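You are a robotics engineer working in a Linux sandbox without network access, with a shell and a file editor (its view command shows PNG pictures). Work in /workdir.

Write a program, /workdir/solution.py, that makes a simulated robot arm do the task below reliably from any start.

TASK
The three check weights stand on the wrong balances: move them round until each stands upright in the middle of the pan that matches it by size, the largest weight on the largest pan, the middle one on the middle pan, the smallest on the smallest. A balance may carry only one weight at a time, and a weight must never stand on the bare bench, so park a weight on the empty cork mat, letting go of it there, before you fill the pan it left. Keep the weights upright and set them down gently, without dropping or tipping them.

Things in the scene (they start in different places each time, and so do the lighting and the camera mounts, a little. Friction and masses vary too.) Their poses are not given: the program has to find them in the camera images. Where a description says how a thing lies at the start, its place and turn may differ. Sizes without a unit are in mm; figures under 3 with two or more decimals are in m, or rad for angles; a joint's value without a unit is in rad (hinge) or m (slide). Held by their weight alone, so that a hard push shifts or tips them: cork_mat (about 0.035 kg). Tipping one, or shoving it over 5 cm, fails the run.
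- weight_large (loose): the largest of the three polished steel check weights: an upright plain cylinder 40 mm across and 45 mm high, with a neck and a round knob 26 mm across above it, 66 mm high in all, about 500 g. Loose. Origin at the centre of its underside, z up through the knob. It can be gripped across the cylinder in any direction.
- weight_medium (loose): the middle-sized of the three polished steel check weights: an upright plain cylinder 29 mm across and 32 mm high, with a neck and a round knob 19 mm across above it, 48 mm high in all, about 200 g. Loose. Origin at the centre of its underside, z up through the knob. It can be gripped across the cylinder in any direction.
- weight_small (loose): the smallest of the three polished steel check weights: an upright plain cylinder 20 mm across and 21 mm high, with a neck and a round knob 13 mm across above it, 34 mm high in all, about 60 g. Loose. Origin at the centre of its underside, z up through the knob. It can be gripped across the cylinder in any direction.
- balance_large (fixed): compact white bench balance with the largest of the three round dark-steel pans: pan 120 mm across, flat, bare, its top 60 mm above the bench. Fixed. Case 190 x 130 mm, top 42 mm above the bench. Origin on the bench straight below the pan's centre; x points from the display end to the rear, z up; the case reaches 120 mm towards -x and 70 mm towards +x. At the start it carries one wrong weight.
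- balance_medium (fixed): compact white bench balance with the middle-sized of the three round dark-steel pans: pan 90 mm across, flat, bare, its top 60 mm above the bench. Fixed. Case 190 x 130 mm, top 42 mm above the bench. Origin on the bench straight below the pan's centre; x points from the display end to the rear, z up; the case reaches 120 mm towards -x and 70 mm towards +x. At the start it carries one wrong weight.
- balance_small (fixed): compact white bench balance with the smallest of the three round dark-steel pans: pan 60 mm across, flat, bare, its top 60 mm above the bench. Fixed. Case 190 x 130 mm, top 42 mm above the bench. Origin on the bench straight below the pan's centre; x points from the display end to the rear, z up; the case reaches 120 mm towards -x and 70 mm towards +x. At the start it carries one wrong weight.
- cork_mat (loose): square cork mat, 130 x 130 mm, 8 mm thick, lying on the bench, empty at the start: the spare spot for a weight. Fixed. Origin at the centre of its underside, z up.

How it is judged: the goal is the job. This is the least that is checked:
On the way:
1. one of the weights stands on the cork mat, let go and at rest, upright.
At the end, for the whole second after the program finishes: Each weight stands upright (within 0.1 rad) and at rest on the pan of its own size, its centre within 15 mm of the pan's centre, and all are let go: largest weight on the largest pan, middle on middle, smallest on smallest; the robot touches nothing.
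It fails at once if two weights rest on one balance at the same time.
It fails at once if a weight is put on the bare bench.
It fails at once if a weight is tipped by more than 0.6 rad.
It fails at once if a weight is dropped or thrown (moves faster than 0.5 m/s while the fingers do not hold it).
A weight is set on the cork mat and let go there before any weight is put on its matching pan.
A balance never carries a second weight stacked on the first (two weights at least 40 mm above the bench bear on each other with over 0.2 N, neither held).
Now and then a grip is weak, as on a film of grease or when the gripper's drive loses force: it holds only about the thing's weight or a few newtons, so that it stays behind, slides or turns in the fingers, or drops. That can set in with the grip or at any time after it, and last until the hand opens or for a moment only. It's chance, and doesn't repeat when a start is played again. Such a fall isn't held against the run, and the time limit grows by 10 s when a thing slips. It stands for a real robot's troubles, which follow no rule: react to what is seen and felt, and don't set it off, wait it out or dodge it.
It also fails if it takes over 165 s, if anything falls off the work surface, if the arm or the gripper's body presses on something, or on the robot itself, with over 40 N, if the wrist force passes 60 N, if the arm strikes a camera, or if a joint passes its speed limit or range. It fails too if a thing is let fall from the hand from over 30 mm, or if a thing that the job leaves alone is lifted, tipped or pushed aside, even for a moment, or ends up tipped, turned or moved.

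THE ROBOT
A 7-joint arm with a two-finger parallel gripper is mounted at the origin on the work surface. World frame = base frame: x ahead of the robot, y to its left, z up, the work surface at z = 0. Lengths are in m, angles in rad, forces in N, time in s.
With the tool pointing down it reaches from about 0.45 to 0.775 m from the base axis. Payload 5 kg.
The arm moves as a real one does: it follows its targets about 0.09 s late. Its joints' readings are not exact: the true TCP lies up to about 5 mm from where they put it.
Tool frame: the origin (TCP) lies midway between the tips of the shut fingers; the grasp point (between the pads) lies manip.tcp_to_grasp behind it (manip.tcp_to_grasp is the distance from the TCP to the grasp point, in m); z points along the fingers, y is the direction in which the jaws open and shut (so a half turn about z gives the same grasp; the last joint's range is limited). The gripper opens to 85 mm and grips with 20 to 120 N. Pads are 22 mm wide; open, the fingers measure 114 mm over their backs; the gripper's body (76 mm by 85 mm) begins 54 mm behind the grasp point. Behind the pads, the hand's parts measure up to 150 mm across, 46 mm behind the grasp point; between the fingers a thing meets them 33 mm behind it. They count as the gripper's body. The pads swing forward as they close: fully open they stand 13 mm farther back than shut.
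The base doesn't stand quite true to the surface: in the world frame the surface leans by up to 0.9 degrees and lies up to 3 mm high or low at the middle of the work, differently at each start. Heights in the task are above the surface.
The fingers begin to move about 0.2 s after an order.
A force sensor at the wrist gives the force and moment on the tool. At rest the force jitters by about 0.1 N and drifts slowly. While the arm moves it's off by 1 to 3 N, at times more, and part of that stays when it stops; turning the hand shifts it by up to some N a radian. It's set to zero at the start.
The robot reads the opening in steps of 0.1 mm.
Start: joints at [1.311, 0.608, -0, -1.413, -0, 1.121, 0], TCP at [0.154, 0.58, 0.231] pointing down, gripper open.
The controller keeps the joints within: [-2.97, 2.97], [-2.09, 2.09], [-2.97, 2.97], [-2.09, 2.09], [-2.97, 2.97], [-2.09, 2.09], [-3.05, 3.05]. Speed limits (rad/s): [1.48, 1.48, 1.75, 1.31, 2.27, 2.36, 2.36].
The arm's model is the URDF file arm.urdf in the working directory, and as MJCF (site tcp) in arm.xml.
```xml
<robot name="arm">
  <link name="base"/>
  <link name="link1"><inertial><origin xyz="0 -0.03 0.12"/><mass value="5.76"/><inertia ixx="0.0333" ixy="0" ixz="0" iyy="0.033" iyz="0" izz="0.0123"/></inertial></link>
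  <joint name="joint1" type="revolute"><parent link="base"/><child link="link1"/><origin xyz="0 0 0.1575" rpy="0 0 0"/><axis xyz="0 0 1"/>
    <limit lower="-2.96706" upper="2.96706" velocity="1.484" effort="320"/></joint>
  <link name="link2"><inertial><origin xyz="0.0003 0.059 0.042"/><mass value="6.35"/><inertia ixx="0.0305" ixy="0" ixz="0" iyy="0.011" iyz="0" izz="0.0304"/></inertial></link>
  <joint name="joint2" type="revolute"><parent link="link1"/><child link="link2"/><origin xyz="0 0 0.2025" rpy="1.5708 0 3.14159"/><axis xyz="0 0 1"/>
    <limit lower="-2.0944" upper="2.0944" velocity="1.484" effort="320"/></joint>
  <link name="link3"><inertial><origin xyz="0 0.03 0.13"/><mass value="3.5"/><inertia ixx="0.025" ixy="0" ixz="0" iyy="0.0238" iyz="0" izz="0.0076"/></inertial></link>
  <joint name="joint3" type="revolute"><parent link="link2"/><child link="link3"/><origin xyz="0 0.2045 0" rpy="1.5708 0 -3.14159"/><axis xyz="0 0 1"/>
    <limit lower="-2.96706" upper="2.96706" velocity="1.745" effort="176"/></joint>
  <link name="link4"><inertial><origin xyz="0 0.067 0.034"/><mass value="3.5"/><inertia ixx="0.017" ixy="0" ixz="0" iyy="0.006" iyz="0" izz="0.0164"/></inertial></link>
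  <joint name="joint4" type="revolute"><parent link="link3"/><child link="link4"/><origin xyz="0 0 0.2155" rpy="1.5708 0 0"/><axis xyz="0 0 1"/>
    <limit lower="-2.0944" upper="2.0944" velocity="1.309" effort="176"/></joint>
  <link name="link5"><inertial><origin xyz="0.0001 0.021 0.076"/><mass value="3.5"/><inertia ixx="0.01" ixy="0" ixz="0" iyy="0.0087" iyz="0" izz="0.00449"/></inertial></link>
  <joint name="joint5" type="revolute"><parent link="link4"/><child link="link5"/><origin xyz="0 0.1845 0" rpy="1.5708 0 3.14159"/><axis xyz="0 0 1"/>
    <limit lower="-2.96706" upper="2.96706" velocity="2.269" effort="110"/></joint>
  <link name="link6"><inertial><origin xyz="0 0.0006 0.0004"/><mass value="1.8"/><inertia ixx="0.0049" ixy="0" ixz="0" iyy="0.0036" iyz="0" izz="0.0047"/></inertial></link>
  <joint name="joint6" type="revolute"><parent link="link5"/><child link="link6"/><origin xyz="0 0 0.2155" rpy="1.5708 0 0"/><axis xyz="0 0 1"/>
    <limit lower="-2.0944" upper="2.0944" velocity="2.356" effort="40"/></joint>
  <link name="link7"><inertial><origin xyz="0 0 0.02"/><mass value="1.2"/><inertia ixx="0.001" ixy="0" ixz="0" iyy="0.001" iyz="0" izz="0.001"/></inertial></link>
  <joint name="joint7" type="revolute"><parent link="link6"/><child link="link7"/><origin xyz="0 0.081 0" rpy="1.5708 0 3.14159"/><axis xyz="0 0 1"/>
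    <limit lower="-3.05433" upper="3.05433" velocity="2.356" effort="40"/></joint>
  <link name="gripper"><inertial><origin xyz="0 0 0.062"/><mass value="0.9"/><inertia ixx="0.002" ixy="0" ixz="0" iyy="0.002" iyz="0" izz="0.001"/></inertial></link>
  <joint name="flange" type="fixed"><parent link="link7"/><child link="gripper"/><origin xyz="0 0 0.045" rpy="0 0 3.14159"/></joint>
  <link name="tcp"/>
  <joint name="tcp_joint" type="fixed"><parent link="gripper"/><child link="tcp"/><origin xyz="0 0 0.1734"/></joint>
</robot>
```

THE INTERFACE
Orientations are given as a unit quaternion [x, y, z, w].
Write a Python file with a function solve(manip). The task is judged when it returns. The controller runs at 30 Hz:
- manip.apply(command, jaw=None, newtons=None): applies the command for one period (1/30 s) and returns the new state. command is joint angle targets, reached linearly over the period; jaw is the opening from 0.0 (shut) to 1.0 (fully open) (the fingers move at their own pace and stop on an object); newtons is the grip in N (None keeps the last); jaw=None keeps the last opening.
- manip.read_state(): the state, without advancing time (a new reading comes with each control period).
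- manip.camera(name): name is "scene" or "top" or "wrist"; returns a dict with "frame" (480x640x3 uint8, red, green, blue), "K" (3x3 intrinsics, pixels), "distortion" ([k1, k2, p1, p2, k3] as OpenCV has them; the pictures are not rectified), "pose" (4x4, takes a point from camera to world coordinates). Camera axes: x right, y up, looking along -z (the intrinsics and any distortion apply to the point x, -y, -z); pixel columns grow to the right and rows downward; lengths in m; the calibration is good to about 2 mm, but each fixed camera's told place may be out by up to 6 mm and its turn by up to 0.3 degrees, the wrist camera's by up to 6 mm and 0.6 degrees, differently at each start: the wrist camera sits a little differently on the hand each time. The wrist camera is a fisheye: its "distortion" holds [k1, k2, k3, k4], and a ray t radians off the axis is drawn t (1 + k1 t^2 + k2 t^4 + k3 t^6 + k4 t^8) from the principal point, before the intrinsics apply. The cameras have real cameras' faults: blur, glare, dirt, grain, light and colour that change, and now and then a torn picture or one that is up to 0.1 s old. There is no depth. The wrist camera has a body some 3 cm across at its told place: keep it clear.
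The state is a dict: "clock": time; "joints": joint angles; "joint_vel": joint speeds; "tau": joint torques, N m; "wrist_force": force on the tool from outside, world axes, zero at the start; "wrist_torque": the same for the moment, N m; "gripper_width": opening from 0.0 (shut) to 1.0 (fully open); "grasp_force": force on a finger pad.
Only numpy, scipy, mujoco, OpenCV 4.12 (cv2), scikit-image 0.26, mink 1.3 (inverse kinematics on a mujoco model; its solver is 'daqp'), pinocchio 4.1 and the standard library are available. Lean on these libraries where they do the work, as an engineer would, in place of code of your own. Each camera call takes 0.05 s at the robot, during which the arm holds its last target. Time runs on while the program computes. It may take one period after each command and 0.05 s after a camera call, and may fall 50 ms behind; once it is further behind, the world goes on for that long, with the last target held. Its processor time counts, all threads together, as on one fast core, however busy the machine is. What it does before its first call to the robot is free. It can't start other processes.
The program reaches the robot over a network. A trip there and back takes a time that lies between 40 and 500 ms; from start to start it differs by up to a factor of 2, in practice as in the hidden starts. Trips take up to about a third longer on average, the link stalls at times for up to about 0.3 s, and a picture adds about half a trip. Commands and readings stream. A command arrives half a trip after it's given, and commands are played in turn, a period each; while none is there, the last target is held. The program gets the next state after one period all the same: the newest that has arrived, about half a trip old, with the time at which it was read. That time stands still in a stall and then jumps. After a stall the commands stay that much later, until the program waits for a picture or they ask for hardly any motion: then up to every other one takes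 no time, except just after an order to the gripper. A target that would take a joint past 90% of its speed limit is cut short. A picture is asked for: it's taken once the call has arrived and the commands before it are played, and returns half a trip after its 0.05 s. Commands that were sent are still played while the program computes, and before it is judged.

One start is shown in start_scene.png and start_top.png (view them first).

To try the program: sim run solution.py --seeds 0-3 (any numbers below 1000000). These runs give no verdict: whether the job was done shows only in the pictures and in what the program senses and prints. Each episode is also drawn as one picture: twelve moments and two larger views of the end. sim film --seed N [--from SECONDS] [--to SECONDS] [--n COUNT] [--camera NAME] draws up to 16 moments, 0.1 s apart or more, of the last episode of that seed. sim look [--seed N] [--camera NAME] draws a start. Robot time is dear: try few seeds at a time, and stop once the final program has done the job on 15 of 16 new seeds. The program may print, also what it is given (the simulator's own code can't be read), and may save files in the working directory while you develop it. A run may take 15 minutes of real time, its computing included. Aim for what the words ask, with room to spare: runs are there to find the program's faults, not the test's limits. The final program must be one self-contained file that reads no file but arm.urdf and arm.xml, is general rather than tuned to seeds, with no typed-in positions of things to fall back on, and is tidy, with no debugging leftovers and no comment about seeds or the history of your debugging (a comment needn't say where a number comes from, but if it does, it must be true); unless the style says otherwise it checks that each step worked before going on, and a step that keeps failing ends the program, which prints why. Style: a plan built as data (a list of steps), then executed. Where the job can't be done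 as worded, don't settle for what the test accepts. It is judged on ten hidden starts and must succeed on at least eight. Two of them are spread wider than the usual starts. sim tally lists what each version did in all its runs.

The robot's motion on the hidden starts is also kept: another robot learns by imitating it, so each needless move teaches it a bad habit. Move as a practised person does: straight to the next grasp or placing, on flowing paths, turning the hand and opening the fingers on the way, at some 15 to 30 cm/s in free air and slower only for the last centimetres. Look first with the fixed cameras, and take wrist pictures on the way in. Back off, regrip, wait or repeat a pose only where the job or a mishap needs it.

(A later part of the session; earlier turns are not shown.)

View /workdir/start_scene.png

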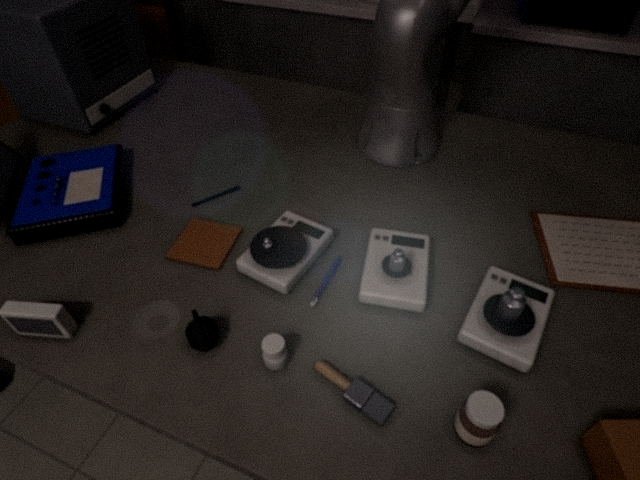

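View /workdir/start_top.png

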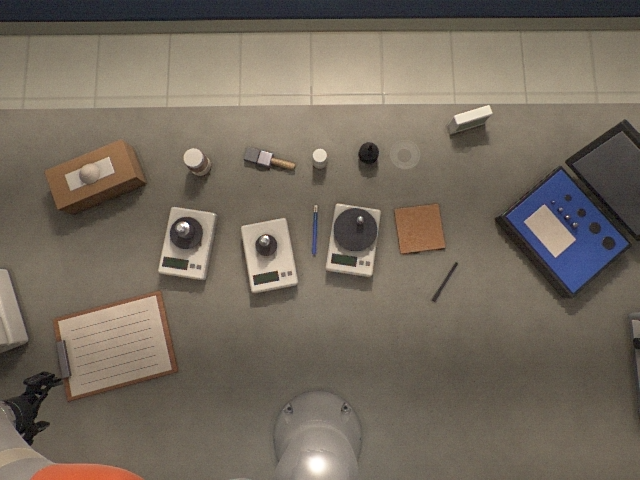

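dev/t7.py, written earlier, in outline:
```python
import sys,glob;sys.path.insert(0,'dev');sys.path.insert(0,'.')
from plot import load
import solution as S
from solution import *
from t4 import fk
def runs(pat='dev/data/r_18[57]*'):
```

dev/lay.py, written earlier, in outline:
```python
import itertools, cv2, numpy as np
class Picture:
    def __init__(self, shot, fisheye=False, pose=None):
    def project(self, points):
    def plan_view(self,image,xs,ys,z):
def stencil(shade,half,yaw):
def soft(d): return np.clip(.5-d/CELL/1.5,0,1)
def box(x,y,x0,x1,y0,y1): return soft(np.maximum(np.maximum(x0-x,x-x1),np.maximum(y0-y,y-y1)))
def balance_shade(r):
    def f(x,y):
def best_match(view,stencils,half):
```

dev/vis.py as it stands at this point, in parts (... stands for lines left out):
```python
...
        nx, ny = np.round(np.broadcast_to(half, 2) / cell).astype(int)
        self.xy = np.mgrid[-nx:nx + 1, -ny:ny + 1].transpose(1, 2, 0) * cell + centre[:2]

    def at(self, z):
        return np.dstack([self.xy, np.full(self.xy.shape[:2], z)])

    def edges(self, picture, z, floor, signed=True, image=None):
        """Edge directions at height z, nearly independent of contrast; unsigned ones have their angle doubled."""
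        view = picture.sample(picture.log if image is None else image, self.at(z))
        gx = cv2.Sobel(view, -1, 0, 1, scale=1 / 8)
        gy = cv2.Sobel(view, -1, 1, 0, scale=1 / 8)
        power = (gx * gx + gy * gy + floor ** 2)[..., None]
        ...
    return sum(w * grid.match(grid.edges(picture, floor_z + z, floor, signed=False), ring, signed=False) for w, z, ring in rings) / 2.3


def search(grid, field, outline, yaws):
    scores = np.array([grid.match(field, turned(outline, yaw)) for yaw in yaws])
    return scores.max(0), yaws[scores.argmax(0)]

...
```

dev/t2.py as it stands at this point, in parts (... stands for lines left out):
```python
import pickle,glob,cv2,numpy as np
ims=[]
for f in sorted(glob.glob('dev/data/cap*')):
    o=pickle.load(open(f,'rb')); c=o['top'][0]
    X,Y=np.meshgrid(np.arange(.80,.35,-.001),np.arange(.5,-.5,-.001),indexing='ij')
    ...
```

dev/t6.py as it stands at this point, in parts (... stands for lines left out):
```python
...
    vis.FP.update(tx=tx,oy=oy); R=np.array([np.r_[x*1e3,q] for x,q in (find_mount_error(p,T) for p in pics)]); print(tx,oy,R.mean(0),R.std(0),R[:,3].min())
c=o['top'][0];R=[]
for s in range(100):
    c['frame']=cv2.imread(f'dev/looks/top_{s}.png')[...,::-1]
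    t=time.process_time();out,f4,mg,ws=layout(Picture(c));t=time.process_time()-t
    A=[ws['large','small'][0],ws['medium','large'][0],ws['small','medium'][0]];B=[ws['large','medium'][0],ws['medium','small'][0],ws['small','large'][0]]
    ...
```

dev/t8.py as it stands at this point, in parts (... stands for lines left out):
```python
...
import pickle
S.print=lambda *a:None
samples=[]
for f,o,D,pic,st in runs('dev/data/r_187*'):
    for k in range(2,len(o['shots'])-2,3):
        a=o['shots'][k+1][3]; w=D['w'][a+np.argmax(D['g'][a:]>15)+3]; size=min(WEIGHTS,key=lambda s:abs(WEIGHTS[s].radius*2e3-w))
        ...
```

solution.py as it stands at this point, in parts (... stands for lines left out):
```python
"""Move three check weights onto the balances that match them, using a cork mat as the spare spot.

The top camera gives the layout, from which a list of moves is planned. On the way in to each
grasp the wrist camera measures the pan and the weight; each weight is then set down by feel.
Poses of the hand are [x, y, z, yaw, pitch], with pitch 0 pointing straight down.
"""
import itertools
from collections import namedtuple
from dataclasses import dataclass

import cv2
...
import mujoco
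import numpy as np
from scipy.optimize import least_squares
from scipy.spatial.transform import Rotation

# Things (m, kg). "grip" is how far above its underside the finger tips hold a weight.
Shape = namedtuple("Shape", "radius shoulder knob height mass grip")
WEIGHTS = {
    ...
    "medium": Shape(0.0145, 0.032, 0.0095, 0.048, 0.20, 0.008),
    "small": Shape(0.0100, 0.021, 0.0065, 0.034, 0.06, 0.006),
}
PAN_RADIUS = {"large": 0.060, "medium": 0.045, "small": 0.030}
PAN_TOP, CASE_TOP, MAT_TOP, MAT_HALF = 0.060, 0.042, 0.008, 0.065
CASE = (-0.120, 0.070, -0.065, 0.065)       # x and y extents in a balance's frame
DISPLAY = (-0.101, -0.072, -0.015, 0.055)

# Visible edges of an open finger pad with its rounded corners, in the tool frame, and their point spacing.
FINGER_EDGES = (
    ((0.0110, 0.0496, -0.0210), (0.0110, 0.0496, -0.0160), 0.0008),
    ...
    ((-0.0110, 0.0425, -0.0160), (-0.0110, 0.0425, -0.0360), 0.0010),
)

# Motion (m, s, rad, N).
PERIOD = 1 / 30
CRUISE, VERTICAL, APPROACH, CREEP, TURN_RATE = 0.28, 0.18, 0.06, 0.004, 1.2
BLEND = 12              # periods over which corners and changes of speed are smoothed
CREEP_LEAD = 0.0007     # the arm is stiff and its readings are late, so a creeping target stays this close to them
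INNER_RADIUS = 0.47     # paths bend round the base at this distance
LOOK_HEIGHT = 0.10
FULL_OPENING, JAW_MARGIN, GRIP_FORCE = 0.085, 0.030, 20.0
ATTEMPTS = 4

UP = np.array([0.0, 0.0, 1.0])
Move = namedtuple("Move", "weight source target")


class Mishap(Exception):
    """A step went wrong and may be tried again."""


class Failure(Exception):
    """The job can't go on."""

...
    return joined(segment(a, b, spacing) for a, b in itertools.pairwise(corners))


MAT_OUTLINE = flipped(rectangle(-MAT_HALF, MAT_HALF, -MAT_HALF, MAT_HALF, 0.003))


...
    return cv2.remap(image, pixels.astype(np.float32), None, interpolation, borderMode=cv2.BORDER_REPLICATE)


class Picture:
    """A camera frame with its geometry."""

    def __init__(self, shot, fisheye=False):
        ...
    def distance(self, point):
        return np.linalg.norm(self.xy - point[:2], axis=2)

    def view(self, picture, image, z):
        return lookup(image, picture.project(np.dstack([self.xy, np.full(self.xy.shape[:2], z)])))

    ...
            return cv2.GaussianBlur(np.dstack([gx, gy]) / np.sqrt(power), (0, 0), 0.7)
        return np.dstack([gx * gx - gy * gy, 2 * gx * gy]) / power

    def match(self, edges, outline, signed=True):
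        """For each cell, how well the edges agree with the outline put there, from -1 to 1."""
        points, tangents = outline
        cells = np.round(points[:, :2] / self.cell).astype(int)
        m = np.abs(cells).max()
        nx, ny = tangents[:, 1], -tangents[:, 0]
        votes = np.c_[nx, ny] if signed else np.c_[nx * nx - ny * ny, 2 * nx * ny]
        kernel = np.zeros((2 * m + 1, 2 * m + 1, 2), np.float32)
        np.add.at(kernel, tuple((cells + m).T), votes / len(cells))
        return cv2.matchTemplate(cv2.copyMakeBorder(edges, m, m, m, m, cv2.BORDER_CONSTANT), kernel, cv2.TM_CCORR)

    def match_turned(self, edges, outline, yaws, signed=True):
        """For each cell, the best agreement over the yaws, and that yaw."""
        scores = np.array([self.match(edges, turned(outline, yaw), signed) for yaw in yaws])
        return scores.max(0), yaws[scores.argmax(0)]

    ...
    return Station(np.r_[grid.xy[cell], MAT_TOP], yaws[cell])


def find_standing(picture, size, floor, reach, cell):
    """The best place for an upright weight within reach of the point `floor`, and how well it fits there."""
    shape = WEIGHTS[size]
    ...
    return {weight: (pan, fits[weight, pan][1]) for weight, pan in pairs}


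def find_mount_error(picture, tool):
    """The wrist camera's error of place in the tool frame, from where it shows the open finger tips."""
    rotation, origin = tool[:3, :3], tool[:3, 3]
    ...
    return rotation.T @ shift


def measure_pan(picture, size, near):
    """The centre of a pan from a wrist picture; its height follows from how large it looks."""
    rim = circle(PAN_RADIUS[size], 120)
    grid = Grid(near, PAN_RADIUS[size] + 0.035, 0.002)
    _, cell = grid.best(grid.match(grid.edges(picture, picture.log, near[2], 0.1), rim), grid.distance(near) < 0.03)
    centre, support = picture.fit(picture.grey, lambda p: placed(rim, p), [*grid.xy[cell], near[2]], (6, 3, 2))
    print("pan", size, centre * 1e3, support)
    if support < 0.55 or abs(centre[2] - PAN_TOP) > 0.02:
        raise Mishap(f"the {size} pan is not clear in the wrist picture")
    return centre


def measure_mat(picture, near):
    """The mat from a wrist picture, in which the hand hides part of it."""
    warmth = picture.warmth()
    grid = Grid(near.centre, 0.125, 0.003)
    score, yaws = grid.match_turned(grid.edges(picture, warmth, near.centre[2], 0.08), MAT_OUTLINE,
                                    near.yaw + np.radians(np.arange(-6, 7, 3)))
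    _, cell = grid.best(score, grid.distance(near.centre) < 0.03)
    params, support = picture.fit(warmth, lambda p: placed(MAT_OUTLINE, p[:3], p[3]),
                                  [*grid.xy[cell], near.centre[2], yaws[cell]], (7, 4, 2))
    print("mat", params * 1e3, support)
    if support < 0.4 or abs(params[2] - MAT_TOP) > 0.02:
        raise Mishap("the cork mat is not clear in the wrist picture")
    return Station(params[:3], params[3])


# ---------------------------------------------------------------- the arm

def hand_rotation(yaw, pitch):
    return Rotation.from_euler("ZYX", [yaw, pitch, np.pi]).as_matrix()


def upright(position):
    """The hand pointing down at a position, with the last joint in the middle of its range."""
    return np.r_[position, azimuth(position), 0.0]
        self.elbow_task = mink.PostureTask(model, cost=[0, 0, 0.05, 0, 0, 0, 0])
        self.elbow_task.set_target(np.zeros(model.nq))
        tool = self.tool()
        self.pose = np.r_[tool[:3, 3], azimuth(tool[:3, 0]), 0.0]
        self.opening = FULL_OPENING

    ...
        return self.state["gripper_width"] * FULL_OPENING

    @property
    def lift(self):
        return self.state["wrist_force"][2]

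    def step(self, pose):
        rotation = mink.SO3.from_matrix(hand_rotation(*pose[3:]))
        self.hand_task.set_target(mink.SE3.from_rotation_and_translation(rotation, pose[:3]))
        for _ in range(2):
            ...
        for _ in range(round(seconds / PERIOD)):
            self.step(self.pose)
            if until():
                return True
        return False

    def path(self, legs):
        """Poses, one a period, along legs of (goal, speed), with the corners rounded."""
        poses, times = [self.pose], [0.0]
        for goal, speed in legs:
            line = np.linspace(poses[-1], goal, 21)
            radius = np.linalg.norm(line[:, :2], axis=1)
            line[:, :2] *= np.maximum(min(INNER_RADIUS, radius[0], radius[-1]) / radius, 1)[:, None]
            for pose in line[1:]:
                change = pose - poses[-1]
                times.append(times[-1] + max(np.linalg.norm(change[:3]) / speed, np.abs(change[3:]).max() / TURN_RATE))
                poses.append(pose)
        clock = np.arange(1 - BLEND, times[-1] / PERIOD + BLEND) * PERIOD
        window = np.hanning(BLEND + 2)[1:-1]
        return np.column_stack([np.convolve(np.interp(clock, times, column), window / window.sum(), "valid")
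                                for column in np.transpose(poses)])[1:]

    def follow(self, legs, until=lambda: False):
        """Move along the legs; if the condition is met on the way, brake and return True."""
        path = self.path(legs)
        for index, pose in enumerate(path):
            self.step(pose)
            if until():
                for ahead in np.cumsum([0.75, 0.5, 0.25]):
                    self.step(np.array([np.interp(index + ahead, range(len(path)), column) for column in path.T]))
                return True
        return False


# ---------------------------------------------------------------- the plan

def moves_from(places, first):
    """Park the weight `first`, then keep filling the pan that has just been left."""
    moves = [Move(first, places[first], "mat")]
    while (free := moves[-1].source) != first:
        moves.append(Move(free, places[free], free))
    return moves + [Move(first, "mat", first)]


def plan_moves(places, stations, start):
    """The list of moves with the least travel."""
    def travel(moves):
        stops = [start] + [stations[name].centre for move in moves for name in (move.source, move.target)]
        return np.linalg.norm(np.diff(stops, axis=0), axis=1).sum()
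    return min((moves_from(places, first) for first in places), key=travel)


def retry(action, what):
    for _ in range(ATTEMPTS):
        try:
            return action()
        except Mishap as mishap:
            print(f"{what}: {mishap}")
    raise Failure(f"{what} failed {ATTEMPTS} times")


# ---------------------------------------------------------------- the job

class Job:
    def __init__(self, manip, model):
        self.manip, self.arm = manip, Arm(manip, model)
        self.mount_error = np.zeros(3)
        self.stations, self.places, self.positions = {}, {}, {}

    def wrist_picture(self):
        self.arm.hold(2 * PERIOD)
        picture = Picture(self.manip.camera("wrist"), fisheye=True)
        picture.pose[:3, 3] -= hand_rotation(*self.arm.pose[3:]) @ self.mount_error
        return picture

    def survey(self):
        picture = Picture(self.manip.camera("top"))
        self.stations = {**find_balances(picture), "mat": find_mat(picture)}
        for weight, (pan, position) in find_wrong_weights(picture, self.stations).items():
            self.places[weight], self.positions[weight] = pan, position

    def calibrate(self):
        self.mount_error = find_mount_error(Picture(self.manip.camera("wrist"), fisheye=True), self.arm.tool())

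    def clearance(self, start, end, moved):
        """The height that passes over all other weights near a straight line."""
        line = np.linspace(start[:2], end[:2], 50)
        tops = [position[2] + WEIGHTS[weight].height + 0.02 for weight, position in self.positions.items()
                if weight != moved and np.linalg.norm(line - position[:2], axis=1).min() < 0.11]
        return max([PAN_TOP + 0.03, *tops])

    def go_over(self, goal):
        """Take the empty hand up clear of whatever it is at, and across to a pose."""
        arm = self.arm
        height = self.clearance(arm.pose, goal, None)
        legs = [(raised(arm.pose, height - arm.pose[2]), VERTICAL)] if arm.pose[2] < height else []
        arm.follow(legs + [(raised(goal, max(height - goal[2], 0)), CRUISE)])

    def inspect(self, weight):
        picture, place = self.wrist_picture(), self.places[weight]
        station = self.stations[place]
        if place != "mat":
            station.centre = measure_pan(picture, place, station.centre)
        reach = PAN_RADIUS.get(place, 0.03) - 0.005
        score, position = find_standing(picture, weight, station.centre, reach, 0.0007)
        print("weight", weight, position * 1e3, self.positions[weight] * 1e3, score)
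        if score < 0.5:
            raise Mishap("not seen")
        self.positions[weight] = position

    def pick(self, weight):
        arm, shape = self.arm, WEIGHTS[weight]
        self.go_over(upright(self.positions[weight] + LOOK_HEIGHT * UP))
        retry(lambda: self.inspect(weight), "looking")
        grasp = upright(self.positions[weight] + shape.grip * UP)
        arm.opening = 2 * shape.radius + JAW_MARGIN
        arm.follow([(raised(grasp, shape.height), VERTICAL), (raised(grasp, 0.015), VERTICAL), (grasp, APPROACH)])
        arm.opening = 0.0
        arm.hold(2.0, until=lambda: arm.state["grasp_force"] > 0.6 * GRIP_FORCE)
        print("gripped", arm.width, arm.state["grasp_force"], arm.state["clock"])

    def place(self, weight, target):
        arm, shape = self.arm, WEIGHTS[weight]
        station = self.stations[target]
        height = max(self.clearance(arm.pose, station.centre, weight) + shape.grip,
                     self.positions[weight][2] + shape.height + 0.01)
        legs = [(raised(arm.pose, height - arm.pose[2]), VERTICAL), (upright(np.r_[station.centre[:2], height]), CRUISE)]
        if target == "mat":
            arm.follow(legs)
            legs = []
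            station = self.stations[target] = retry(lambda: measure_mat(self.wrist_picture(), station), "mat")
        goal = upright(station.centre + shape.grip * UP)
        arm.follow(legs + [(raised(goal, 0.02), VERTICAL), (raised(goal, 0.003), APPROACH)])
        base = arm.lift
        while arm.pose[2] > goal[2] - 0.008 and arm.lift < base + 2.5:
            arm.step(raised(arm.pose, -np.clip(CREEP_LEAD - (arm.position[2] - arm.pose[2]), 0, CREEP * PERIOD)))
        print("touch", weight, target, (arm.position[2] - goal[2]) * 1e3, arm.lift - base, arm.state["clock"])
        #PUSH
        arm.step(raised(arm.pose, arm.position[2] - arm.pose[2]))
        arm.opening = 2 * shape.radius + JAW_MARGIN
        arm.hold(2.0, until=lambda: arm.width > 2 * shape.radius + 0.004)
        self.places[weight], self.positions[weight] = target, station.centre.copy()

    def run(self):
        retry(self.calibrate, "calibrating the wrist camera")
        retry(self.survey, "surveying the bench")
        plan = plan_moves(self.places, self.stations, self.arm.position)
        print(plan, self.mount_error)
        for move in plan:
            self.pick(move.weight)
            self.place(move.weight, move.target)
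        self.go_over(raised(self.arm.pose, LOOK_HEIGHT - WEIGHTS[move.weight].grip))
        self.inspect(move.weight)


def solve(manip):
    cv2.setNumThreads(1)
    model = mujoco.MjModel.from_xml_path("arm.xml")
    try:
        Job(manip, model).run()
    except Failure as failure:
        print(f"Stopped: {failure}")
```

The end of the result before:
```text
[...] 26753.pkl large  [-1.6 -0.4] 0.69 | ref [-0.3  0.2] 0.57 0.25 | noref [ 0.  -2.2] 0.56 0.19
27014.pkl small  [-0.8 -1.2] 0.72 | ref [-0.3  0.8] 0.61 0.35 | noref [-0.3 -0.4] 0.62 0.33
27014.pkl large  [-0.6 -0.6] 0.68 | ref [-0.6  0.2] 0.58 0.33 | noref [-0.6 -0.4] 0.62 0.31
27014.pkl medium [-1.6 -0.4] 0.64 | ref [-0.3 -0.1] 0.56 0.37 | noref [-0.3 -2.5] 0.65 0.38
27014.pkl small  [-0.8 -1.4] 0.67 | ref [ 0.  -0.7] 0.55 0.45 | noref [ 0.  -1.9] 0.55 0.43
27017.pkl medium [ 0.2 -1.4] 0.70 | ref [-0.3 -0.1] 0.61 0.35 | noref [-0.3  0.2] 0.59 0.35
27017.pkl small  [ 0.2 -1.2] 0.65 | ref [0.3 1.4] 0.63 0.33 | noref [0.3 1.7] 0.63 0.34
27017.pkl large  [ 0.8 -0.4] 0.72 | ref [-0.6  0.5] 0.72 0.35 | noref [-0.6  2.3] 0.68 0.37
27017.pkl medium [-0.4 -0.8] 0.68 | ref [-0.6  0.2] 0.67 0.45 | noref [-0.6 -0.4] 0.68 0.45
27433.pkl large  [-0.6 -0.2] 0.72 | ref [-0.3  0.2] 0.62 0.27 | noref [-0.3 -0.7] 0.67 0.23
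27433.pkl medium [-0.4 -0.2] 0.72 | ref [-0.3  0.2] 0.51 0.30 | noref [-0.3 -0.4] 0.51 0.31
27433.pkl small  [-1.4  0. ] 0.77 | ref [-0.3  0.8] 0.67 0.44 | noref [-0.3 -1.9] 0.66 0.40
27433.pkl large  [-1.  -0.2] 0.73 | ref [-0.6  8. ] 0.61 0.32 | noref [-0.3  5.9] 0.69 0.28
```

```bash
cd /workdir; python3 - <<'E'
s=open('solution.py').read()
def rep(a,b,n=1):
    global s
    assert s.count(a)>=1,a
    s=s.replace(a,b)
def between(a,b,new):
    global s
    i=s.index(a); j=s.index(b,i) if b else len(s); s=s[:i]+new+s[j:]

between('"""Move three','import itertools','''"""Move three check weights onto the balances that match them, using a cork mat as the spare spot.

The top camera gives the layout, from which a list of moves is planned and then carried out. On the
way in to each grasp the wrist camera measures the pan and the weight; on the way in to each placing
it checks how the weight sits in the fingers. The last millimetres of a placing go by feel.

Units are m, s, rad and N. A pose of the hand is [x, y, z, yaw], the fingers pointing down.
"""
''')
rep('from scipy.spatial.transform import Rotation\n','')
between('# Things (m, kg)','PAN_RADIUS =','''# The things. "knob" is the knob's radius; "grip" is the height of the finger tips above a held weight's underside.
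Shape = namedtuple("Shape", "radius shoulder knob height grip")
WEIGHTS = {
    "large": Shape(0.0200, 0.045, 0.0130, 0.066, 0.020),
    "medium": Shape(0.0145, 0.032, 0.0095, 0.048, 0.007),
    "small": Shape(0.0100, 0.021, 0.0065, 0.034, 0.005),
}
''')
between('PAN_TOP, CASE_TOP','# Visible edges','''PAN_TOP, CASE_TOP, MAT_TOP = 0.060, 0.042, 0.008
RIM_INSET = 0.00026                         # a pan's rim is seen this far inside its radius
CASE = (-0.120, 0.070, -0.065, 0.065)       # x and y extents in the thing's own frame
DISPLAY = (-0.101, -0.072, -0.015, 0.055)
MAT = (-0.065, 0.065, -0.065, 0.065)

''')
between('# Motion (m, s','UP = ','''# Motion.
PERIOD = 1 / 30
CRUISE, VERTICAL, APPROACH, CREEP, TURN_RATE = 0.28, 0.18, 0.06, 0.004, 1.2
BLEND = 12              # periods over which corners and changes of speed are smoothed
CREEP_LEAD = 0.0007     # the arm is stiff and its readings are late, so a creeping target stays this close to them
INNER_RADIUS = 0.47     # paths bend round the base at this distance
LOOK_HEIGHT = 0.100     # of the finger tips above a weight's underside, for the picture before a grasp
CHECK_HEIGHT = 0.045    # of a weight's underside above its destination, for the picture before a placing
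TOUCH_FORCE, BUMP_FORCE = 2.0, 7.0
FULL_OPENING, JAW_MARGIN, GRIP_FORCE = 0.085, 0.028, 20.0
CENTRED = 0.007         # a weight further than this from the middle of its pan is moved again
ATTEMPTS = 4

''')
between('class Failure','# ------','''class Misread(Exception):
    """A pan carries the other of the two wrong weights."""


class Failure(Exception):
    """The job can't go on."""


@dataclass
class Station:
    """A pan or the mat: the centre of its top face, its turn, and whether it has been measured from close by."""
    centre: np.ndarray
    yaw: float
    measured: bool = False


@dataclass
class Spot:
    """Where a weight stands: the station's name (None if it has fallen elsewhere) and the centre of its underside."""
    station: str | None
    position: np.ndarray


''')
between('MAT_OUTLINE =','# ------','''def inside(points, extent):
    x0, x1, y0, y1 = extent
    return (x0 < points[..., 0]) & (points[..., 0] < x1) & (y0 < points[..., 1]) & (points[..., 1] < y1)


def weight_rims(shape):
    """The edges of an upright weight seen from above and from the +x side: (height, outline) pairs."""
    return ((0.0005, circle(shape.radius, 16, -1.2, 2.4)),
            (shape.shoulder - 0.0005, circle(shape.radius, 32, -1.6, 3.2)),
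            (shape.height - 0.85 * shape.knob, circle(0.94 * shape.knob, 14, -1.2, 2.4)),
            (shape.height - 0.30 * shape.knob, circle(0.97 * shape.knob, 16, 1.6, 3.1)),
            (shape.height, circle(0.58 * shape.knob, 16)))


MAT_OUTLINE = flipped(rectangle(*MAT, 0.003))


''')
rep('''class Picture:
''','''def doubled(x, y):
    """Vectors with their angle doubled and their length squared, so that opposite ones agree."""
    return np.stack([x * x - y * y, 2 * x * y], -1)


def edge_field(image, faint, signed):
    """Gradient directions along (rows, columns), all about as strong once the gradient is above `faint`."""
    gx, gy = cv2.Sobel(image, -1, 0, 1, scale=1 / 8), cv2.Sobel(image, -1, 1, 0, scale=1 / 8)
    power = (gx * gx + gy * gy + faint ** 2)[..., None]
    if signed:
        return cv2.GaussianBlur(np.dstack([gx, gy]) / np.sqrt(power), (0, 0), 0.7)
    return doubled(gx, gy) / power


class Picture:
''')
between('    def view(self','    def match(self','''    def at(self, z):
        return np.dstack([self.xy, np.full(self.xy.shape[:2], z)])

    def edges(self, picture, image, z, faint, signed=True):
        return edge_field(lookup(image, picture.project(self.at(z))), faint, signed)

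''')
rep('np.c_[nx * nx - ny * ny, 2 * nx * ny]','doubled(nx, ny)')
rep('outline, yaws, signed=True)','outline, yaws)'); rep('turned(outline, yaw), signed)','turned(outline, yaw))')
between('def find_standing','def find_mount_error','''def find_standing(picture, weight, grid, z, allowed):
    """The best allowed cell for an upright weight standing at height z: (fit, position)."""
    shape = WEIGHTS[weight]
    facing = azimuth(picture.pose[:2, 3] - grid.centre)
    rims = [*weight_rims(shape), (shape.shoulder - 0.0005, circle(shape.radius, 20, 1.6, 3.1))]
    faint = 0.025 if picture.fisheye else 0.05
    scores = [grid.match(grid.edges(picture, picture.log, z + height, faint, signed=False),
                         turned(rim, facing), signed=False) for height, rim in rims]
    fit, cell = grid.best(np.average(scores, axis=0, weights=[rim.shape[1] for _, rim in rims]), allowed)
    return fit, np.r_[grid.xy[cell], z]


def find_near(picture, weight, point, reach, cell):
    grid = Grid(point, reach + WEIGHTS[weight].radius + 3 * cell, cell)
    return find_standing(picture, weight, grid, point[2], grid.distance(point) <= reach)


def find_arrangements(picture, stations):
    """The two ways in which every pan can carry a wrong weight, each {weight: Spot}, the better fit first."""
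    sizes, arrangements = list(WEIGHTS), []
    for shift in (1, 2):
        total, spots = 0.0, {}
        for weight, pan in zip(sizes, sizes[shift:] + sizes[:shift]):
            reach = PAN_RADIUS[pan] - WEIGHTS[weight].radius
            fit, position = find_near(picture, weight, stations[pan].centre, reach, 0.0015)
            total, spots[weight] = total + fit, Spot(pan, position)
        arrangements.append((total, spots))
    return [spots for _, spots in sorted(arrangements, key=lambda entry: -entry[0])]


def find_in_hand(picture, weight, pose, forward, sideways, down):
    """Which of the given shifts from its intended place in the hand a weight has: (fit, [forward, sideways, down])."""
    shape = WEIGHTS[weight]
    outline = placed(joined(placed(rim, height * UP) for height, rim in weight_rims(shape)),
                     pose[:3] - shape.grip * UP, pose[3])
    shifts = np.array(list(itertools.product(forward, sideways, down)))
    pixels = picture.project(outline[0] + turned(shifts * [1, 1, -1], pose[3])[:, None])
    normals = picture.trace(outline)[1]
    edges = lookup(edge_field(picture.log, 0.015, signed=False), pixels)
    fits = (edges * doubled(normals[:, 1], normals[:, 0])).sum(2).mean(1)
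    return fits.max(), shifts[fits.argmax()]


''')
between('def measure_pan','# ------','''def measure_pan(picture, size, near):
    """A pan from a wrist picture; its height follows from how large it looks."""
    rim = circle(PAN_RADIUS[size] - RIM_INSET, 120)
    grid = Grid(near.centre, PAN_RADIUS[size] + 0.035, 0.002)
    fits = []
    for z in near.centre[2] + np.array([0.0, 0.009, -0.009]):
        score = grid.match(grid.edges(picture, picture.log, z, 0.1), rim)
        _, cell = grid.best(score, grid.distance(near.centre) < 0.03)
        fits.append(picture.fit(picture.grey, lambda p: placed(rim, p), [*grid.xy[cell], z], (5, 3, 2)))
        if fits[-1][1] > 0.8:
            break
    centre, support = max(fits, key=lambda fit: fit[1])
    if support < 0.5 or abs(centre[2] - PAN_TOP) > 0.02:
        raise Mishap(f"the {size} pan is not clear in the wrist picture")
    return Station(centre, near.yaw, measured=True)


def measure_mat(picture, near):
    """The mat from a wrist picture, in which the hand may hide part of it."""
    warmth, grid = picture.warmth(), Grid(near.centre, 0.125, 0.003)
    guesses = []
    for z in near.centre[2] + np.arange(-0.012, 0.0121, 0.006):
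        score, yaws = grid.match_turned(grid.edges(picture, warmth, z, 0.08), MAT_OUTLINE,
                                        near.yaw + np.radians(np.arange(-5, 5.1, 2.5)))
        best, cell = grid.best(score, grid.distance(near.centre) < 0.03)
        guesses.append((best, [*grid.xy[cell], z, yaws[cell]]))
    params, support = picture.fit(picture.rgb[..., 0] - picture.rgb[..., 2],
                                  lambda p: placed(MAT_OUTLINE, p[:3], p[3]), max(guesses)[1], (9, 6, 4, 2))
    if support < 0.55 or abs(params[2] - MAT_TOP) > 0.02:
        raise Mishap("the cork mat is not clear in the wrist picture")
    return Station(params[:3], params[3], measured=True)


''')
between('def hand_rotation','class Arm','''def hand_rotation(yaw):
    return turned(np.diag([1.0, -1.0, -1.0]), yaw).T


def pose_at(position, twist=0.0):
    """The hand at a position, with the last joint `twist` away from the middle of its range."""
    return np.r_[position, azimuth(position) + twist]


def at_height(pose, z):
    return np.r_[pose[:2], z, pose[3]]


''')
rep('azimuth(tool[:3, 0]), 0.0]','azimuth(tool[:3, 0])]')
rep('hand_rotation(*pose[3:])','hand_rotation(pose[3])')
rep('np.abs(change[3:]).max()','abs(change[3])')
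rep('''    @property
    def lift(self):
''','''    @property
    def squeeze(self):
        return self.state["grasp_force"]

    @property
    def lift(self):
''')
between('''                return True
        return False


# ---------------------------------------------------------------- the plan''',None,'''                return True
        return False

    def creep_down(self, lowest, force):
        """Sink until the upward force passes `force`, then ease off; False if it never does above `lowest`."""
        for _ in range(round(30 / PERIOD)):
            sensed = self.position[2]
            if self.lift > force:
                self.step(at_height(self.pose, sensed))
                return True
            if sensed < lowest:
                break
            room = CREEP_LEAD - (sensed - self.pose[2])
            self.step(at_height(self.pose, self.pose[2] - np.clip(room, 0, CREEP * PERIOD)))
        return False

    def wait_for_fingers(self):
        """Keep the pose until the fingers have come to rest."""
        width, since = self.width, self.state["clock"]
        for _ in range(round(2 / PERIOD)):
            self.step(self.pose)
            if abs(self.width - width) > 0.0003:
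                width, since = self.width, self.state["clock"]
            elif self.state["clock"] > since + 0.12:
                return


class Grip:
    """A weight in the fingers: what is felt of it, and how it was last seen to sit."""

    def __init__(self, arm, weight, tare, forward, doubt):
        self.arm, self.weight, self.shape = arm, weight, WEIGHTS[weight]
        self.tare = tare            # upward wrist force with the hand empty
        self.forward = forward      # of the weight's axis from the middle of the pads
        self.doubt = doubt          # how much lower than believed its underside may be
        self.slide = 0.0
        self.slipped = False
        self.note_feel()

    def note_feel(self):
        self.width, self.squeeze = self.arm.width, self.arm.squeeze

    @property
    def hang(self):
        """How far the weight's underside is below the finger tips."""
        return self.shape.grip + self.slide

    def held(self):
        return self.arm.width > 1.4 * self.shape.knob and self.arm.squeeze > 0

    def bumped(self):
        return self.arm.lift > self.tare + BUMP_FORCE

    def feels_different(self):
        return (abs(self.arm.width - self.width) > 0.0004
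                or abs(self.arm.squeeze - self.squeeze) > max(0.18 * self.squeeze, 1.0))

    def see(self, picture):
        """Measure how far the weight has slid down the pads; False if the picture doesn't show it."""
        longest = self.shape.height - self.shape.grip
        fit, shift = find_in_hand(picture, self.weight, self.arm.pose, [self.forward],
                                  (-0.0006, -0.0002, 0.0002), np.arange(-0.004, longest, 0.0003))
        if fit < 0.33:
            return False
        self.slide = max(shift[2] - 0.0006, 0.0)
        if self.slide > 0.002:
            self.slipped, self.doubt = True, max(self.doubt, 0.005)
        return True

    def assume_worst(self):
        """Allow for any slide that leaves the fingers on the part that they are felt to hold."""
        on_cylinder = self.arm.width > self.shape.radius + self.shape.knob
        self.slide, self.slipped = 0.0, True
        self.doubt = (self.shape.shoulder if on_cylinder else self.shape.height) - self.shape.grip


# ---------------------------------------------------------------- the plan

def moves_from(spots, first):
    """Park the weight `first`, then keep filling the pan that has just been left."""
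    moves = [Move(first, spots[first].station, "mat")]
    while (free := moves[-1].source) != first:
        moves.append(Move(free, spots[free].station, free))
    return moves + [Move(first, "mat", first)]


def plan_moves(spots, stations, start):
    """The list of moves with the least travel."""
    def travel(moves):
        stops = [start] + [stations[name].centre for move in moves for name in (move.source, move.target)]
        return np.linalg.norm(np.diff(stops, axis=0), axis=1).sum()
    return min((moves_from(spots, first) for first in spots), key=travel)


def retry(what, action):
    """Call action(attempt) until it gets through without a mishap."""
    for attempt in range(ATTEMPTS):
        try:
            return action(attempt)
        except Mishap as mishap:
            print(f"While {what}: {mishap}.")
    raise Failure(f"{what} failed {ATTEMPTS} times")


# ---------------------------------------------------------------- the bench

class Bench:
    """What is known of the scene, starting from one picture of the top camera."""

    def __init__(self, overview):
        self.overview = overview
        self.stations = {**find_balances(overview), "mat": find_mat(overview)}
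        self.spots, self.alternative = find_arrangements(overview, self.stations)

    @staticmethod
    def top(name):
        return MAT_TOP if name == "mat" else PAN_TOP

    def nearest(self, point, names):
        return min(names, key=lambda name: np.linalg.norm(self.stations[name].centre[:2] - point[:2]))

    def ground(self, point):
        """The height of the bench near a point, going by the nearest measured station."""
        measured = [name for name, station in self.stations.items() if station.measured]
        if not measured:
            return 0.0
        name = self.nearest(point, measured)
        return self.stations[name].centre[2] - self.top(name)

    def measure(self, name, picture):
        station = self.stations[name]
        station.centre[2] = self.top(name) + self.ground(station.centre)
        self.stations[name] = measure_mat(picture, station) if name == "mat" else measure_pan(picture, name, station)

    def level(self, points):
        """The height above the bench of the mat, case or pan under each point."""
        level = np.zeros(points.shape[:-1])
        for name, station in self.stations.items():
            local = turned(points - station.centre, -station.yaw)
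            if name == "mat":
                level[inside(local, MAT) & (level == 0)] = MAT_TOP
            else:
                level[inside(local, CASE)] = CASE_TOP
                level[np.linalg.norm(local[..., :2], axis=-1) < PAN_RADIUS[name]] = PAN_TOP
        return level

    def others(self, weight):
        return [(WEIGHTS[other], spot.position) for other, spot in self.spots.items() if other != weight]

    def clearance(self, start, end, carried=None):
        """The height that passes over the pans and over all weights near a straight line."""
        line = np.linspace(start[:2], end[:2], 50)
        tops = [position[2] + shape.height + 0.02 for shape, position in self.others(carried)
                if np.linalg.norm(line - position[:2], axis=1).min() < 0.11]
        return max([PAN_TOP + 0.035, *tops])

    def free_twist(self, weight):
        """The turn of the hand that keeps it clearest of the things round a weight that has fallen."""
        shape, position = WEIGHTS[weight], self.spots[weight].position
        reach = shape.radius + JAW_MARGIN / 2
        fingers = [(x, side * y, 0.0) for x in np.linspace(-0.02, 0.02, 7)
                   for y in reach + np.linspace(-0.006, 0.024, 6) for side in (-1, 1)]
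        knuckles = [(x, side * y, 0.04) for x in (-0.025, 0, 0.025) for y in (0.04, 0.06, 0.08) for side in (-1, 1)]
        twists = np.radians(np.arange(-90, 91, 10))
        points = np.array([turned(np.array(fingers + knuckles), azimuth(position) + twist) for twist in twists])
        points += position + shape.grip * UP
        level = self.level(points)
        heights = level + self.ground(position)
        for other, centre in self.others(weight):
            heights[np.linalg.norm((points - centre)[..., :2], axis=-1) < other.radius + 0.01] = centre[2] + other.height
        blocked = (heights > points[..., 2] - 0.001).mean(1)
        # Small things lying about show as patches of another colour in the picture from before the fall.
        low = (level == 0) & (points[..., 2] < 0.035)
        colours = np.log(lookup(self.overview.rgb, self.overview.project(points * [1, 1, 0])) + 12)
        odd = np.abs(colours - np.median(colours[low], axis=0)).max(-1) > 0.25 if low.any() else low
        return twists[np.argmin(3 * blocked + (odd & low).mean(1) + 0.005 * np.abs(twists))]

    def locate(self, weight, picture):
        """Refine where a weight stands from a wrist picture taken above it."""
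        spot = self.spots[weight]
        if spot.station in PAN_RADIUS:
            self.measure(spot.station, picture)
            point, reach = self.stations[spot.station].centre, PAN_RADIUS[spot.station] - 0.005
        else:
            name = self.nearest(spot.position, self.stations)
            level = self.level(spot.position[None])[0] if spot.station is None else MAT_TOP
            if not self.stations[name].measured:
                with suppress(Mishap):
                    self.measure(name, picture)
            point, reach = np.r_[spot.position[:2], level + self.ground(spot.position)], 0.02
        fit, position = find_near(picture, weight, point, reach, 0.0007)
        if self.alternative and fit < 0.6:
            other = next(name for name, option in self.alternative.items() if option.station == spot.station)
            if find_near(picture, other, point, reach, 0.0007)[0] > max(fit + 0.05, 0.45):
                self.spots, self.alternative = self.alternative, None
                raise Misread
        if fit < 0.42:
            raise Mishap("it is not seen standing where it should")
        spot.position, self.alternative = position, None

    def search(self, weight, picture, around):
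        """Find a fallen weight on any surface near a point."""
        grid = Grid(around, 0.16, 0.001)
        levels, free = self.level(grid.at(0.0)), grid.distance(around) < 0.135
        for other, position in self.others(weight):
            free &= grid.distance(position) > other.radius + WEIGHTS[weight].radius - 0.003
        ground = self.ground(around)
        fit, position, level = max(
            ((*find_standing(picture, weight, grid, ground + level, free & (levels == level)), level)
             for level in np.unique(levels[free])), key=lambda found: found[0])
        if fit < 0.42:
            raise Mishap("it is not seen standing upright, and may have fallen over")
        name = self.nearest(position, ["mat"] if level == MAT_TOP else PAN_RADIUS)
        self.spots[weight] = Spot(name if level == self.top(name) else None, position)

    def arrived(self, move):
        spot = self.spots[move.weight]
        off_centre = np.linalg.norm(spot.position[:2] - self.stations[move.target].centre[:2])
        return spot.station == move.target and off_centre < (0.03 if move.target == "mat" else CENTRED)


# ---------------------------------------------------------------- the job

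class Job:
    def __init__(self, manip, model):
        self.manip, self.arm = manip, Arm(manip, model)
        self.mount_error = retry("calibrating the wrist camera", lambda _: find_mount_error(
            Picture(manip.camera("wrist"), fisheye=True), self.arm.tool()))
        self.bench = retry("surveying the bench", lambda _: Bench(Picture(manip.camera("top"))))

    def run(self):
        try:
            self.execute(self.plan())
        except Misread:
            print("The weights stand the other way round; planning again.")
            self.execute(self.plan())

    def plan(self):
        return plan_moves(self.bench.spots, self.bench.stations, self.arm.position)

    def execute(self, plan):
        for move in plan:
            what = f"moving the {move.weight} weight to the {move.target}{'' if move.target == 'mat' else ' pan'}"
            self.look_at(move.weight)
            retry(what, lambda _: self.transfer(move, last=move is plan[-1]))
            print(f"Done {what}.")

    def transfer(self, move, last):
        """One try at a move, from above the weight. After any trouble the weight is looked at again."""
        grip = self.grasp(move.weight)
        placed_cleanly = grip is not None and self.carry(grip, move.target)
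        if placed_cleanly and not last:
            return
        if not placed_cleanly:
            self.look_for(move.weight)
        self.look_at(move.weight)
        if not self.bench.arrived(move):
            raise Mishap("it is not yet in its place")

    # Looking

    def wrist_picture(self):
        self.arm.hold(2 * PERIOD)
        picture = Picture(self.manip.camera("wrist"), fisheye=True)
        picture.pose[:3, 3] -= hand_rotation(self.arm.pose[3]) @ self.mount_error
        return picture

    def go_over(self, goal):
        """Take the empty hand up clear of whatever it is at, and across to a pose."""
        arm = self.arm
        height = self.bench.clearance(arm.pose, goal)
        goal = at_height(goal, max(goal[2], height))
        if np.linalg.norm(goal[:3] - arm.pose[:3]) > 0.025:
            rise = [(at_height(arm.pose, height), VERTICAL)] if arm.pose[2] < height else []
            arm.follow(rise + [(goal, CRUISE)])

    def view_from_above(self, point, attempt, sidestep):
        """A wrist picture from above a point; the later attempts step aside for another view."""
        aside = (0, 0, sidestep, -sidestep)[attempt] * heading(azimuth(point) + np.pi / 2)
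        self.go_over(pose_at(point + aside + LOOK_HEIGHT * UP))
        return self.wrist_picture()

    def look_at(self, weight):
        self.arm.opening = max(self.arm.opening, 2 * WEIGHTS[weight].radius + JAW_MARGIN)
        point = self.bench.spots[weight].position
        retry(f"looking at the {weight} weight",
              lambda attempt: self.bench.locate(weight, self.view_from_above(point, attempt, 0.035)))

    def look_for(self, weight):
        point = np.r_[self.arm.pose[:2], PAN_TOP]
        retry(f"looking for the {weight} weight",
              lambda attempt: self.bench.search(weight, self.view_from_above(point, attempt, 0.09), self.arm.pose))

    # Handling

    def grasp(self, weight):
        """Go down round a weight and close the fingers. Returns the Grip, or None with the hand open again."""
        arm, shape, spot = self.arm, WEIGHTS[weight], self.bench.spots[weight]
        twist = 0.0 if spot.station in PAN_RADIUS or self.bench.arrived(Move(weight, None, "mat")) \\
            else self.bench.free_twist(weight)
        goal = pose_at(spot.position + shape.grip * UP, twist)
        arm.opening = 2 * shape.radius + JAW_MARGIN
        tare = arm.lift
        legs = [(at_height(goal, spot.position[2] + shape.height + 0.02), VERTICAL),
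                (at_height(goal, goal[2] + 0.015), VERTICAL), (goal, APPROACH)]
        if arm.follow(legs, until=lambda: arm.lift > tare + BUMP_FORCE):
            print("The hand met something on the way down.")
            arm.follow([(at_height(arm.pose, arm.position[2] + 0.01), VERTICAL)])
            return None

        # The fingers are slow to start, so this picture shows the weight still standing between them.
        arm.opening, tare = 0.0, arm.lift
        offsets = np.arange(-0.004, 0.0041, 0.0003)
        fit, shift = find_in_hand(self.wrist_picture(), weight, arm.pose, offsets, offsets[::2], [0.0])
        firm = arm.hold(1.5, until=lambda: arm.squeeze > 0.8 * GRIP_FORCE)
        if not firm or abs(arm.width - 2 * shape.radius) > 0.003:
            print(f"Poor grip: {arm.squeeze:.0f} N at {1000 * arm.width:.0f} mm.")
            self.release(shape)
            return None
        seen = fit > 0.4
        doubt = 0.002 if seen and spot.station else 0.006
        return Grip(arm, weight, tare, shift[0] if seen else 0.0, doubt)

    def release(self, shape):
        arm = self.arm
        arm.opening = 2 * shape.radius + JAW_MARGIN
        if not arm.hold(3.0, until=lambda: arm.width > 2 * shape.radius + 0.004 and arm.squeeze < 0.5):
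            raise Failure("the fingers don't open")

    def resting_pose(self, grip, name):
        """The hand's pose with the held weight standing in the middle of a station."""
        centre = self.bench.stations[name].centre
        return pose_at(centre - grip.forward * heading(azimuth(centre)) + grip.hang * UP)

    def carry(self, grip, target):
        """Take the held weight to a station, set it down and let go; True if all was as expected.

        If the grip is felt to give, the hand stops. A weight that is still held then goes to the
        nearer of the station it came from and the one it is meant for.
        """
        arm, bench = self.arm, self.bench
        source = bench.spots[grip.weight]
        clear = source.position[2] + grip.shape.height + 0.01
        for _ in range(2 * ATTEMPTS):
            if self.bring_over(grip, target, clear) and self.lower(grip, target):
                return self.set_down(grip, target)
            print(f"The {grip.weight} weight is slipping.")
            arm.wait_for_fingers()
            if not grip.held():
                print(f"The {grip.weight} weight has left the fingers.")
                self.release(grip.shape)
                return False
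            grip.slipped, grip.doubt, clear = True, max(grip.doubt, 0.005), 0.0
            grip.note_feel()
            target = bench.nearest(arm.pose, [target] + [source.station] * self.may_return(grip.weight))
            if not self.is_over(grip, target):
                self.check_hang(grip)
        raise Failure(f"the {grip.weight} weight keeps slipping")

    def may_return(self, weight):
        """Whether the station that a weight was taken from has no other weight on it."""
        station = self.bench.spots[weight].station
        return station is not None and [spot.station for spot in self.bench.spots.values()].count(station) == 1

    def is_over(self, grip, name):
        return np.linalg.norm((self.resting_pose(grip, name) - self.arm.pose)[:2]) < 0.003

    def check_hang(self, grip):
        """See how the weight sits in the fingers; returns the picture."""
        for _ in range(2):
            picture = self.wrist_picture()
            if grip.see(picture):
                return picture
        grip.assume_worst()
        return picture

    def bring_over(self, grip, name, clear):
        """Lift the weight, at least until the finger tips are at `clear`, and take it above a station."""
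        arm, goal = self.arm, self.resting_pose(grip, name)
        goal[2] += CHECK_HEIGHT + grip.doubt
        height = max(self.bench.clearance(arm.pose, goal, grip.weight) + grip.hang + grip.doubt, clear, goal[2])
        legs = [(at_height(arm.pose, height), VERTICAL), (at_height(goal, height), CRUISE), (goal, VERTICAL)]
        return not arm.follow(legs, until=grip.feels_different)

    def lower(self, grip, name):
        """Check the weight and, if need be, the station, then go down to just above it."""
        arm = self.arm
        picture = self.check_hang(grip)
        if not self.bench.stations[name].measured:
            try:
                self.bench.measure(name, picture)
                grip.doubt += 0.001
            except Mishap as mishap:
                print(f"Feeling for the surface, as {mishap}.")
                grip.doubt += 0.012
        goal = self.resting_pose(grip, name)
        goal[2] = min(goal[2] + grip.doubt, arm.pose[2])
        legs = [(at_height(goal, min(goal[2] + 0.015, arm.pose[2])), VERTICAL), (goal, APPROACH)]
        return not arm.follow(legs, until=lambda: grip.bumped() or grip.feels_different()) or grip.bumped()

    def set_down(self, grip, name):
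        arm, station = self.arm, self.bench.stations[name]
        expected = self.resting_pose(grip, name)[2]
        lowest = expected - (0.004 if station.measured else 0.012)
        touched = arm.creep_down(lowest, min(arm.lift + TOUCH_FORCE, grip.tare + BUMP_FORCE))
        as_expected = touched and not grip.slipped and (abs(arm.pose[2] - expected) < 0.003 or not station.measured)
        if as_expected and name == "mat":
            station.centre[2], station.measured = arm.pose[2] - grip.hang, True
        self.release(grip.shape)
        self.bench.spots[grip.weight] = Spot(name, station.centre.copy())
        return as_expected


def solve(manip):
    cv2.setNumThreads(1)
    model = mujoco.MjModel.from_xml_path("arm.xml")
    try:
        Job(manip, model).run()
    except Failure as failure:
        print(f"Stopped: {failure}.")
''')
rep('from dataclasses','from contextlib import suppress\nfrom dataclasses')
open('solution.py','w').write(s)
E
cat > dev/t11.py <<'E'
import sys;sys.path.insert(0,'dev')
from t7 import *
import time,pickle
cv2.setNumThreads(1)
c=pickle.load(open(sorted(glob.glob('dev/data/cap*'))[0],'rb'))['top'][0]
import lay
bad=0;ts=[]
for s in range(100):
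    c['frame']=cv2.imread(f'dev/looks/top_{s}.png')[...,::-1]; t=time.process_time(); b=Bench(Picture(c)); ts.append(time.process_time()-t)
    o=lay.layout(lay.Picture(c))[0]
    d=[np.linalg.norm(o[k][1]-b.stations[k].centre[:2]) for k in o]
    if max(d)>.015 or b.spots['small'].station!='large': print(s,np.array(d),b.spots['small'].station)
print(np.mean(ts))
R=[]
for f,o,D,pic,st in runs('dev/data/r_187*'):
    b=Bench(Picture(o['shots'][1][1]))
    for k in range(2,len(o['shots'])-2,3):
        a=o['shots'][k+1][3]; w=D['w'][a+np.argmax(D['g'][a:]>15)+3]; size=min(WEIGHTS,key=lambda s:abs(WEIGHTS[s].radius*2e3-w))
        p,T=pic(k); name=b.nearest(T[:3,3],b.stations); t=time.process_time()
        if name!='mat': b.measure(name,p)
        c=b.stations[name].centre; reach=PAN_RADIUS.get(name,.025)-.005
        fit,pos=find_near(p,size,c,reach,.0007); t=time.process_time()-t
        oth=max(find_near(p,s,c,reach,.0007)[0] for s in WEIGHTS if s!=size)
        g=Grid(T[:3,3],.16,.001); lv=b.level(g.at(0)); free=(g.distance(T[:3,3])<.135); t2=time.process_time()
        tr=find_standing(p,size,g,c[2],g.distance(pos)<.01)[0]
        fa=max(find_standing(p,size,g,b.ground(c)+l,free&(lv==l)&(g.distance(pos)>.035))[0] for l in np.unique(lv[free])); t2=time.process_time()-t2
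        s=''
        if k==2:
            t3=time.process_time(); b.measure('mat',pic(4)[0]); t3=time.process_time()-t3; a=o['shots'][4][3]; i=a+np.argmax(D['jaw'][a:]>0); j=np.argmax(D['g']>0)
            s='mat err %.1f %.2fs'%(1e3*(b.stations['mat'].centre[2]-(c[2]+D['p'][i,2]-D['cmd'][j,2]+.0001)),t3)
        print(f[-9:],'%-6s %-6s fit %.2f other %.2f search %.2f false %.2f  %.2fs %.2fs'%(size,name,fit,oth,tr,fa,t,t2),s)
E
python3 dev/t11.py
```

```text
24 [0.2  0.   0.01 0.  ] large
44 [0.   0.02 0.   0.  ] large
74 [0.   0.02 0.   0.01] large
78 [0.54 0.   0.   0.  ] large
96 [0.28 0.   0.   0.  ] large
0.41113982472000005
23809.pkl medium small  fit 0.69 other 0.46 search 0.74 false 0.34  0.03s 0.34s mat err 0.9 0.06s
23809.pkl small  large  fit 0.75 other 0.37 search 0.76 false 0.50  0.04s 0.36s 
23809.pkl large  medium fit 0.68 other 0.46 search 0.70 false 0.35  0.04s 0.45s 
23809.pkl medium mat    fit 0.60 other 0.43 search 0.61 false 0.31  0.01s 0.45s 
23812.pkl small  large  fit 0.74 other 0.32 search 0.70 false 0.51  0.04s 0.36s mat err -1.0 0.07s
23812.pkl large  medium fit 0.76 other 0.43 search 0.77 false 0.32  0.04s 0.35s 
23812.pkl medium small  fit 0.74 other 0.45 search 0.76 false 0.30  0.03s 0.35s 
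23812.pkl small  mat    fit 0.64 other 0.31 search 0.66 false 0.37  0.01s 0.26s 
23814.pkl medium small  fit 0.75 other 0.52 search 0.77 false 0.38  0.02s 0.35s mat err 0.5 0.07s
23814.pkl small  large  fit 0.71 other 0.36 search 0.72 false 0.42  0.04s 0.36s 
23814.pkl large  medium fit 0.81 other 0.50 search 0.80 false 0.29  0.04s 0.35s 
23814.pkl medium mat    fit 0.64 other 0.41 search 0.65 false 0.32  0.02s 0.35s 
23816.pkl medium small  fit 0.66 other 0.54 search 0.71 false 0.32  0.02s 0.36s mat err -1.0 0.07s
23816.pkl small  large  fit 0.70 other 0.24 search 0.72 false 0.56  0.04s 0.44s 
23816.pkl large  medium fit 0.79 other 0.51 search 0.79 false 0.30  0.04s 0.35s 
23816.pkl medium mat    fit 0.53 other 0.49 search 0.58 false 0.40  0.01s 0.35s 
26753.pkl large  medium fit 0.75 other 0.40 search 0.79 false 0.33  0.04s 0.38s mat err -1.1 0.07s
26753.pkl medium small  fit 0.67 other 0.47 search 0.71 false 0.32  0.03s 0.38s 
26753.pkl small  large  fit 0.75 other 0.42 search 0.77 false 0.47  0.04s 0.39s 
26753.pkl large  mat    fit 0.64 other 0.50 search 0.65 false 0.30  0.02s 0.29s 
27014.pkl small  large  fit 0.68 other 0.37 search 0.68 false 0.34  0.04s 0.37s mat err 0.5 0.07s
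27014.pkl large  medium fit 0.75 other 0.50 search 0.78 false 0.30  0.04s 0.37s 
27014.pkl medium small  fit 0.67 other 0.51 search 0.66 false 0.26  0.03s 0.36s 
27014.pkl small  mat    fit 0.61 other 0.34 search 0.58 false 0.28  0.01s 0.28s 
27017.pkl medium small  fit 0.62 other 0.46 search 0.62 false 0.27  0.03s 0.43s mat err -0.3 0.07s
27017.pkl small  large  fit 0.70 other 0.26 search 0.67 false 0.34  0.04s 0.36s 
27017.pkl large  medium fit 0.67 other 0.44 search 0.69 false 0.26  0.04s 0.37s 
27017.pkl medium mat    fit 0.65 other 0.42 search 0.62 false 0.28  0.01s 0.34s 
27433.pkl large  medium fit 0.70 other 0.45 search 0.72 false 0.39  0.04s 0.35s mat err -0.2 0.06s
27433.pkl medium small  fit 0.72 other 0.57 search 0.72 false 0.31  0.03s 0.45s 
27433.pkl small  large  fit 0.76 other 0.39 search 0.77 false 0.48  0.04s 0.35s 
27433.pkl large  mat    fit 0.68 other 0.43 search 0.67 false 0.29  0.02s 0.34s
```

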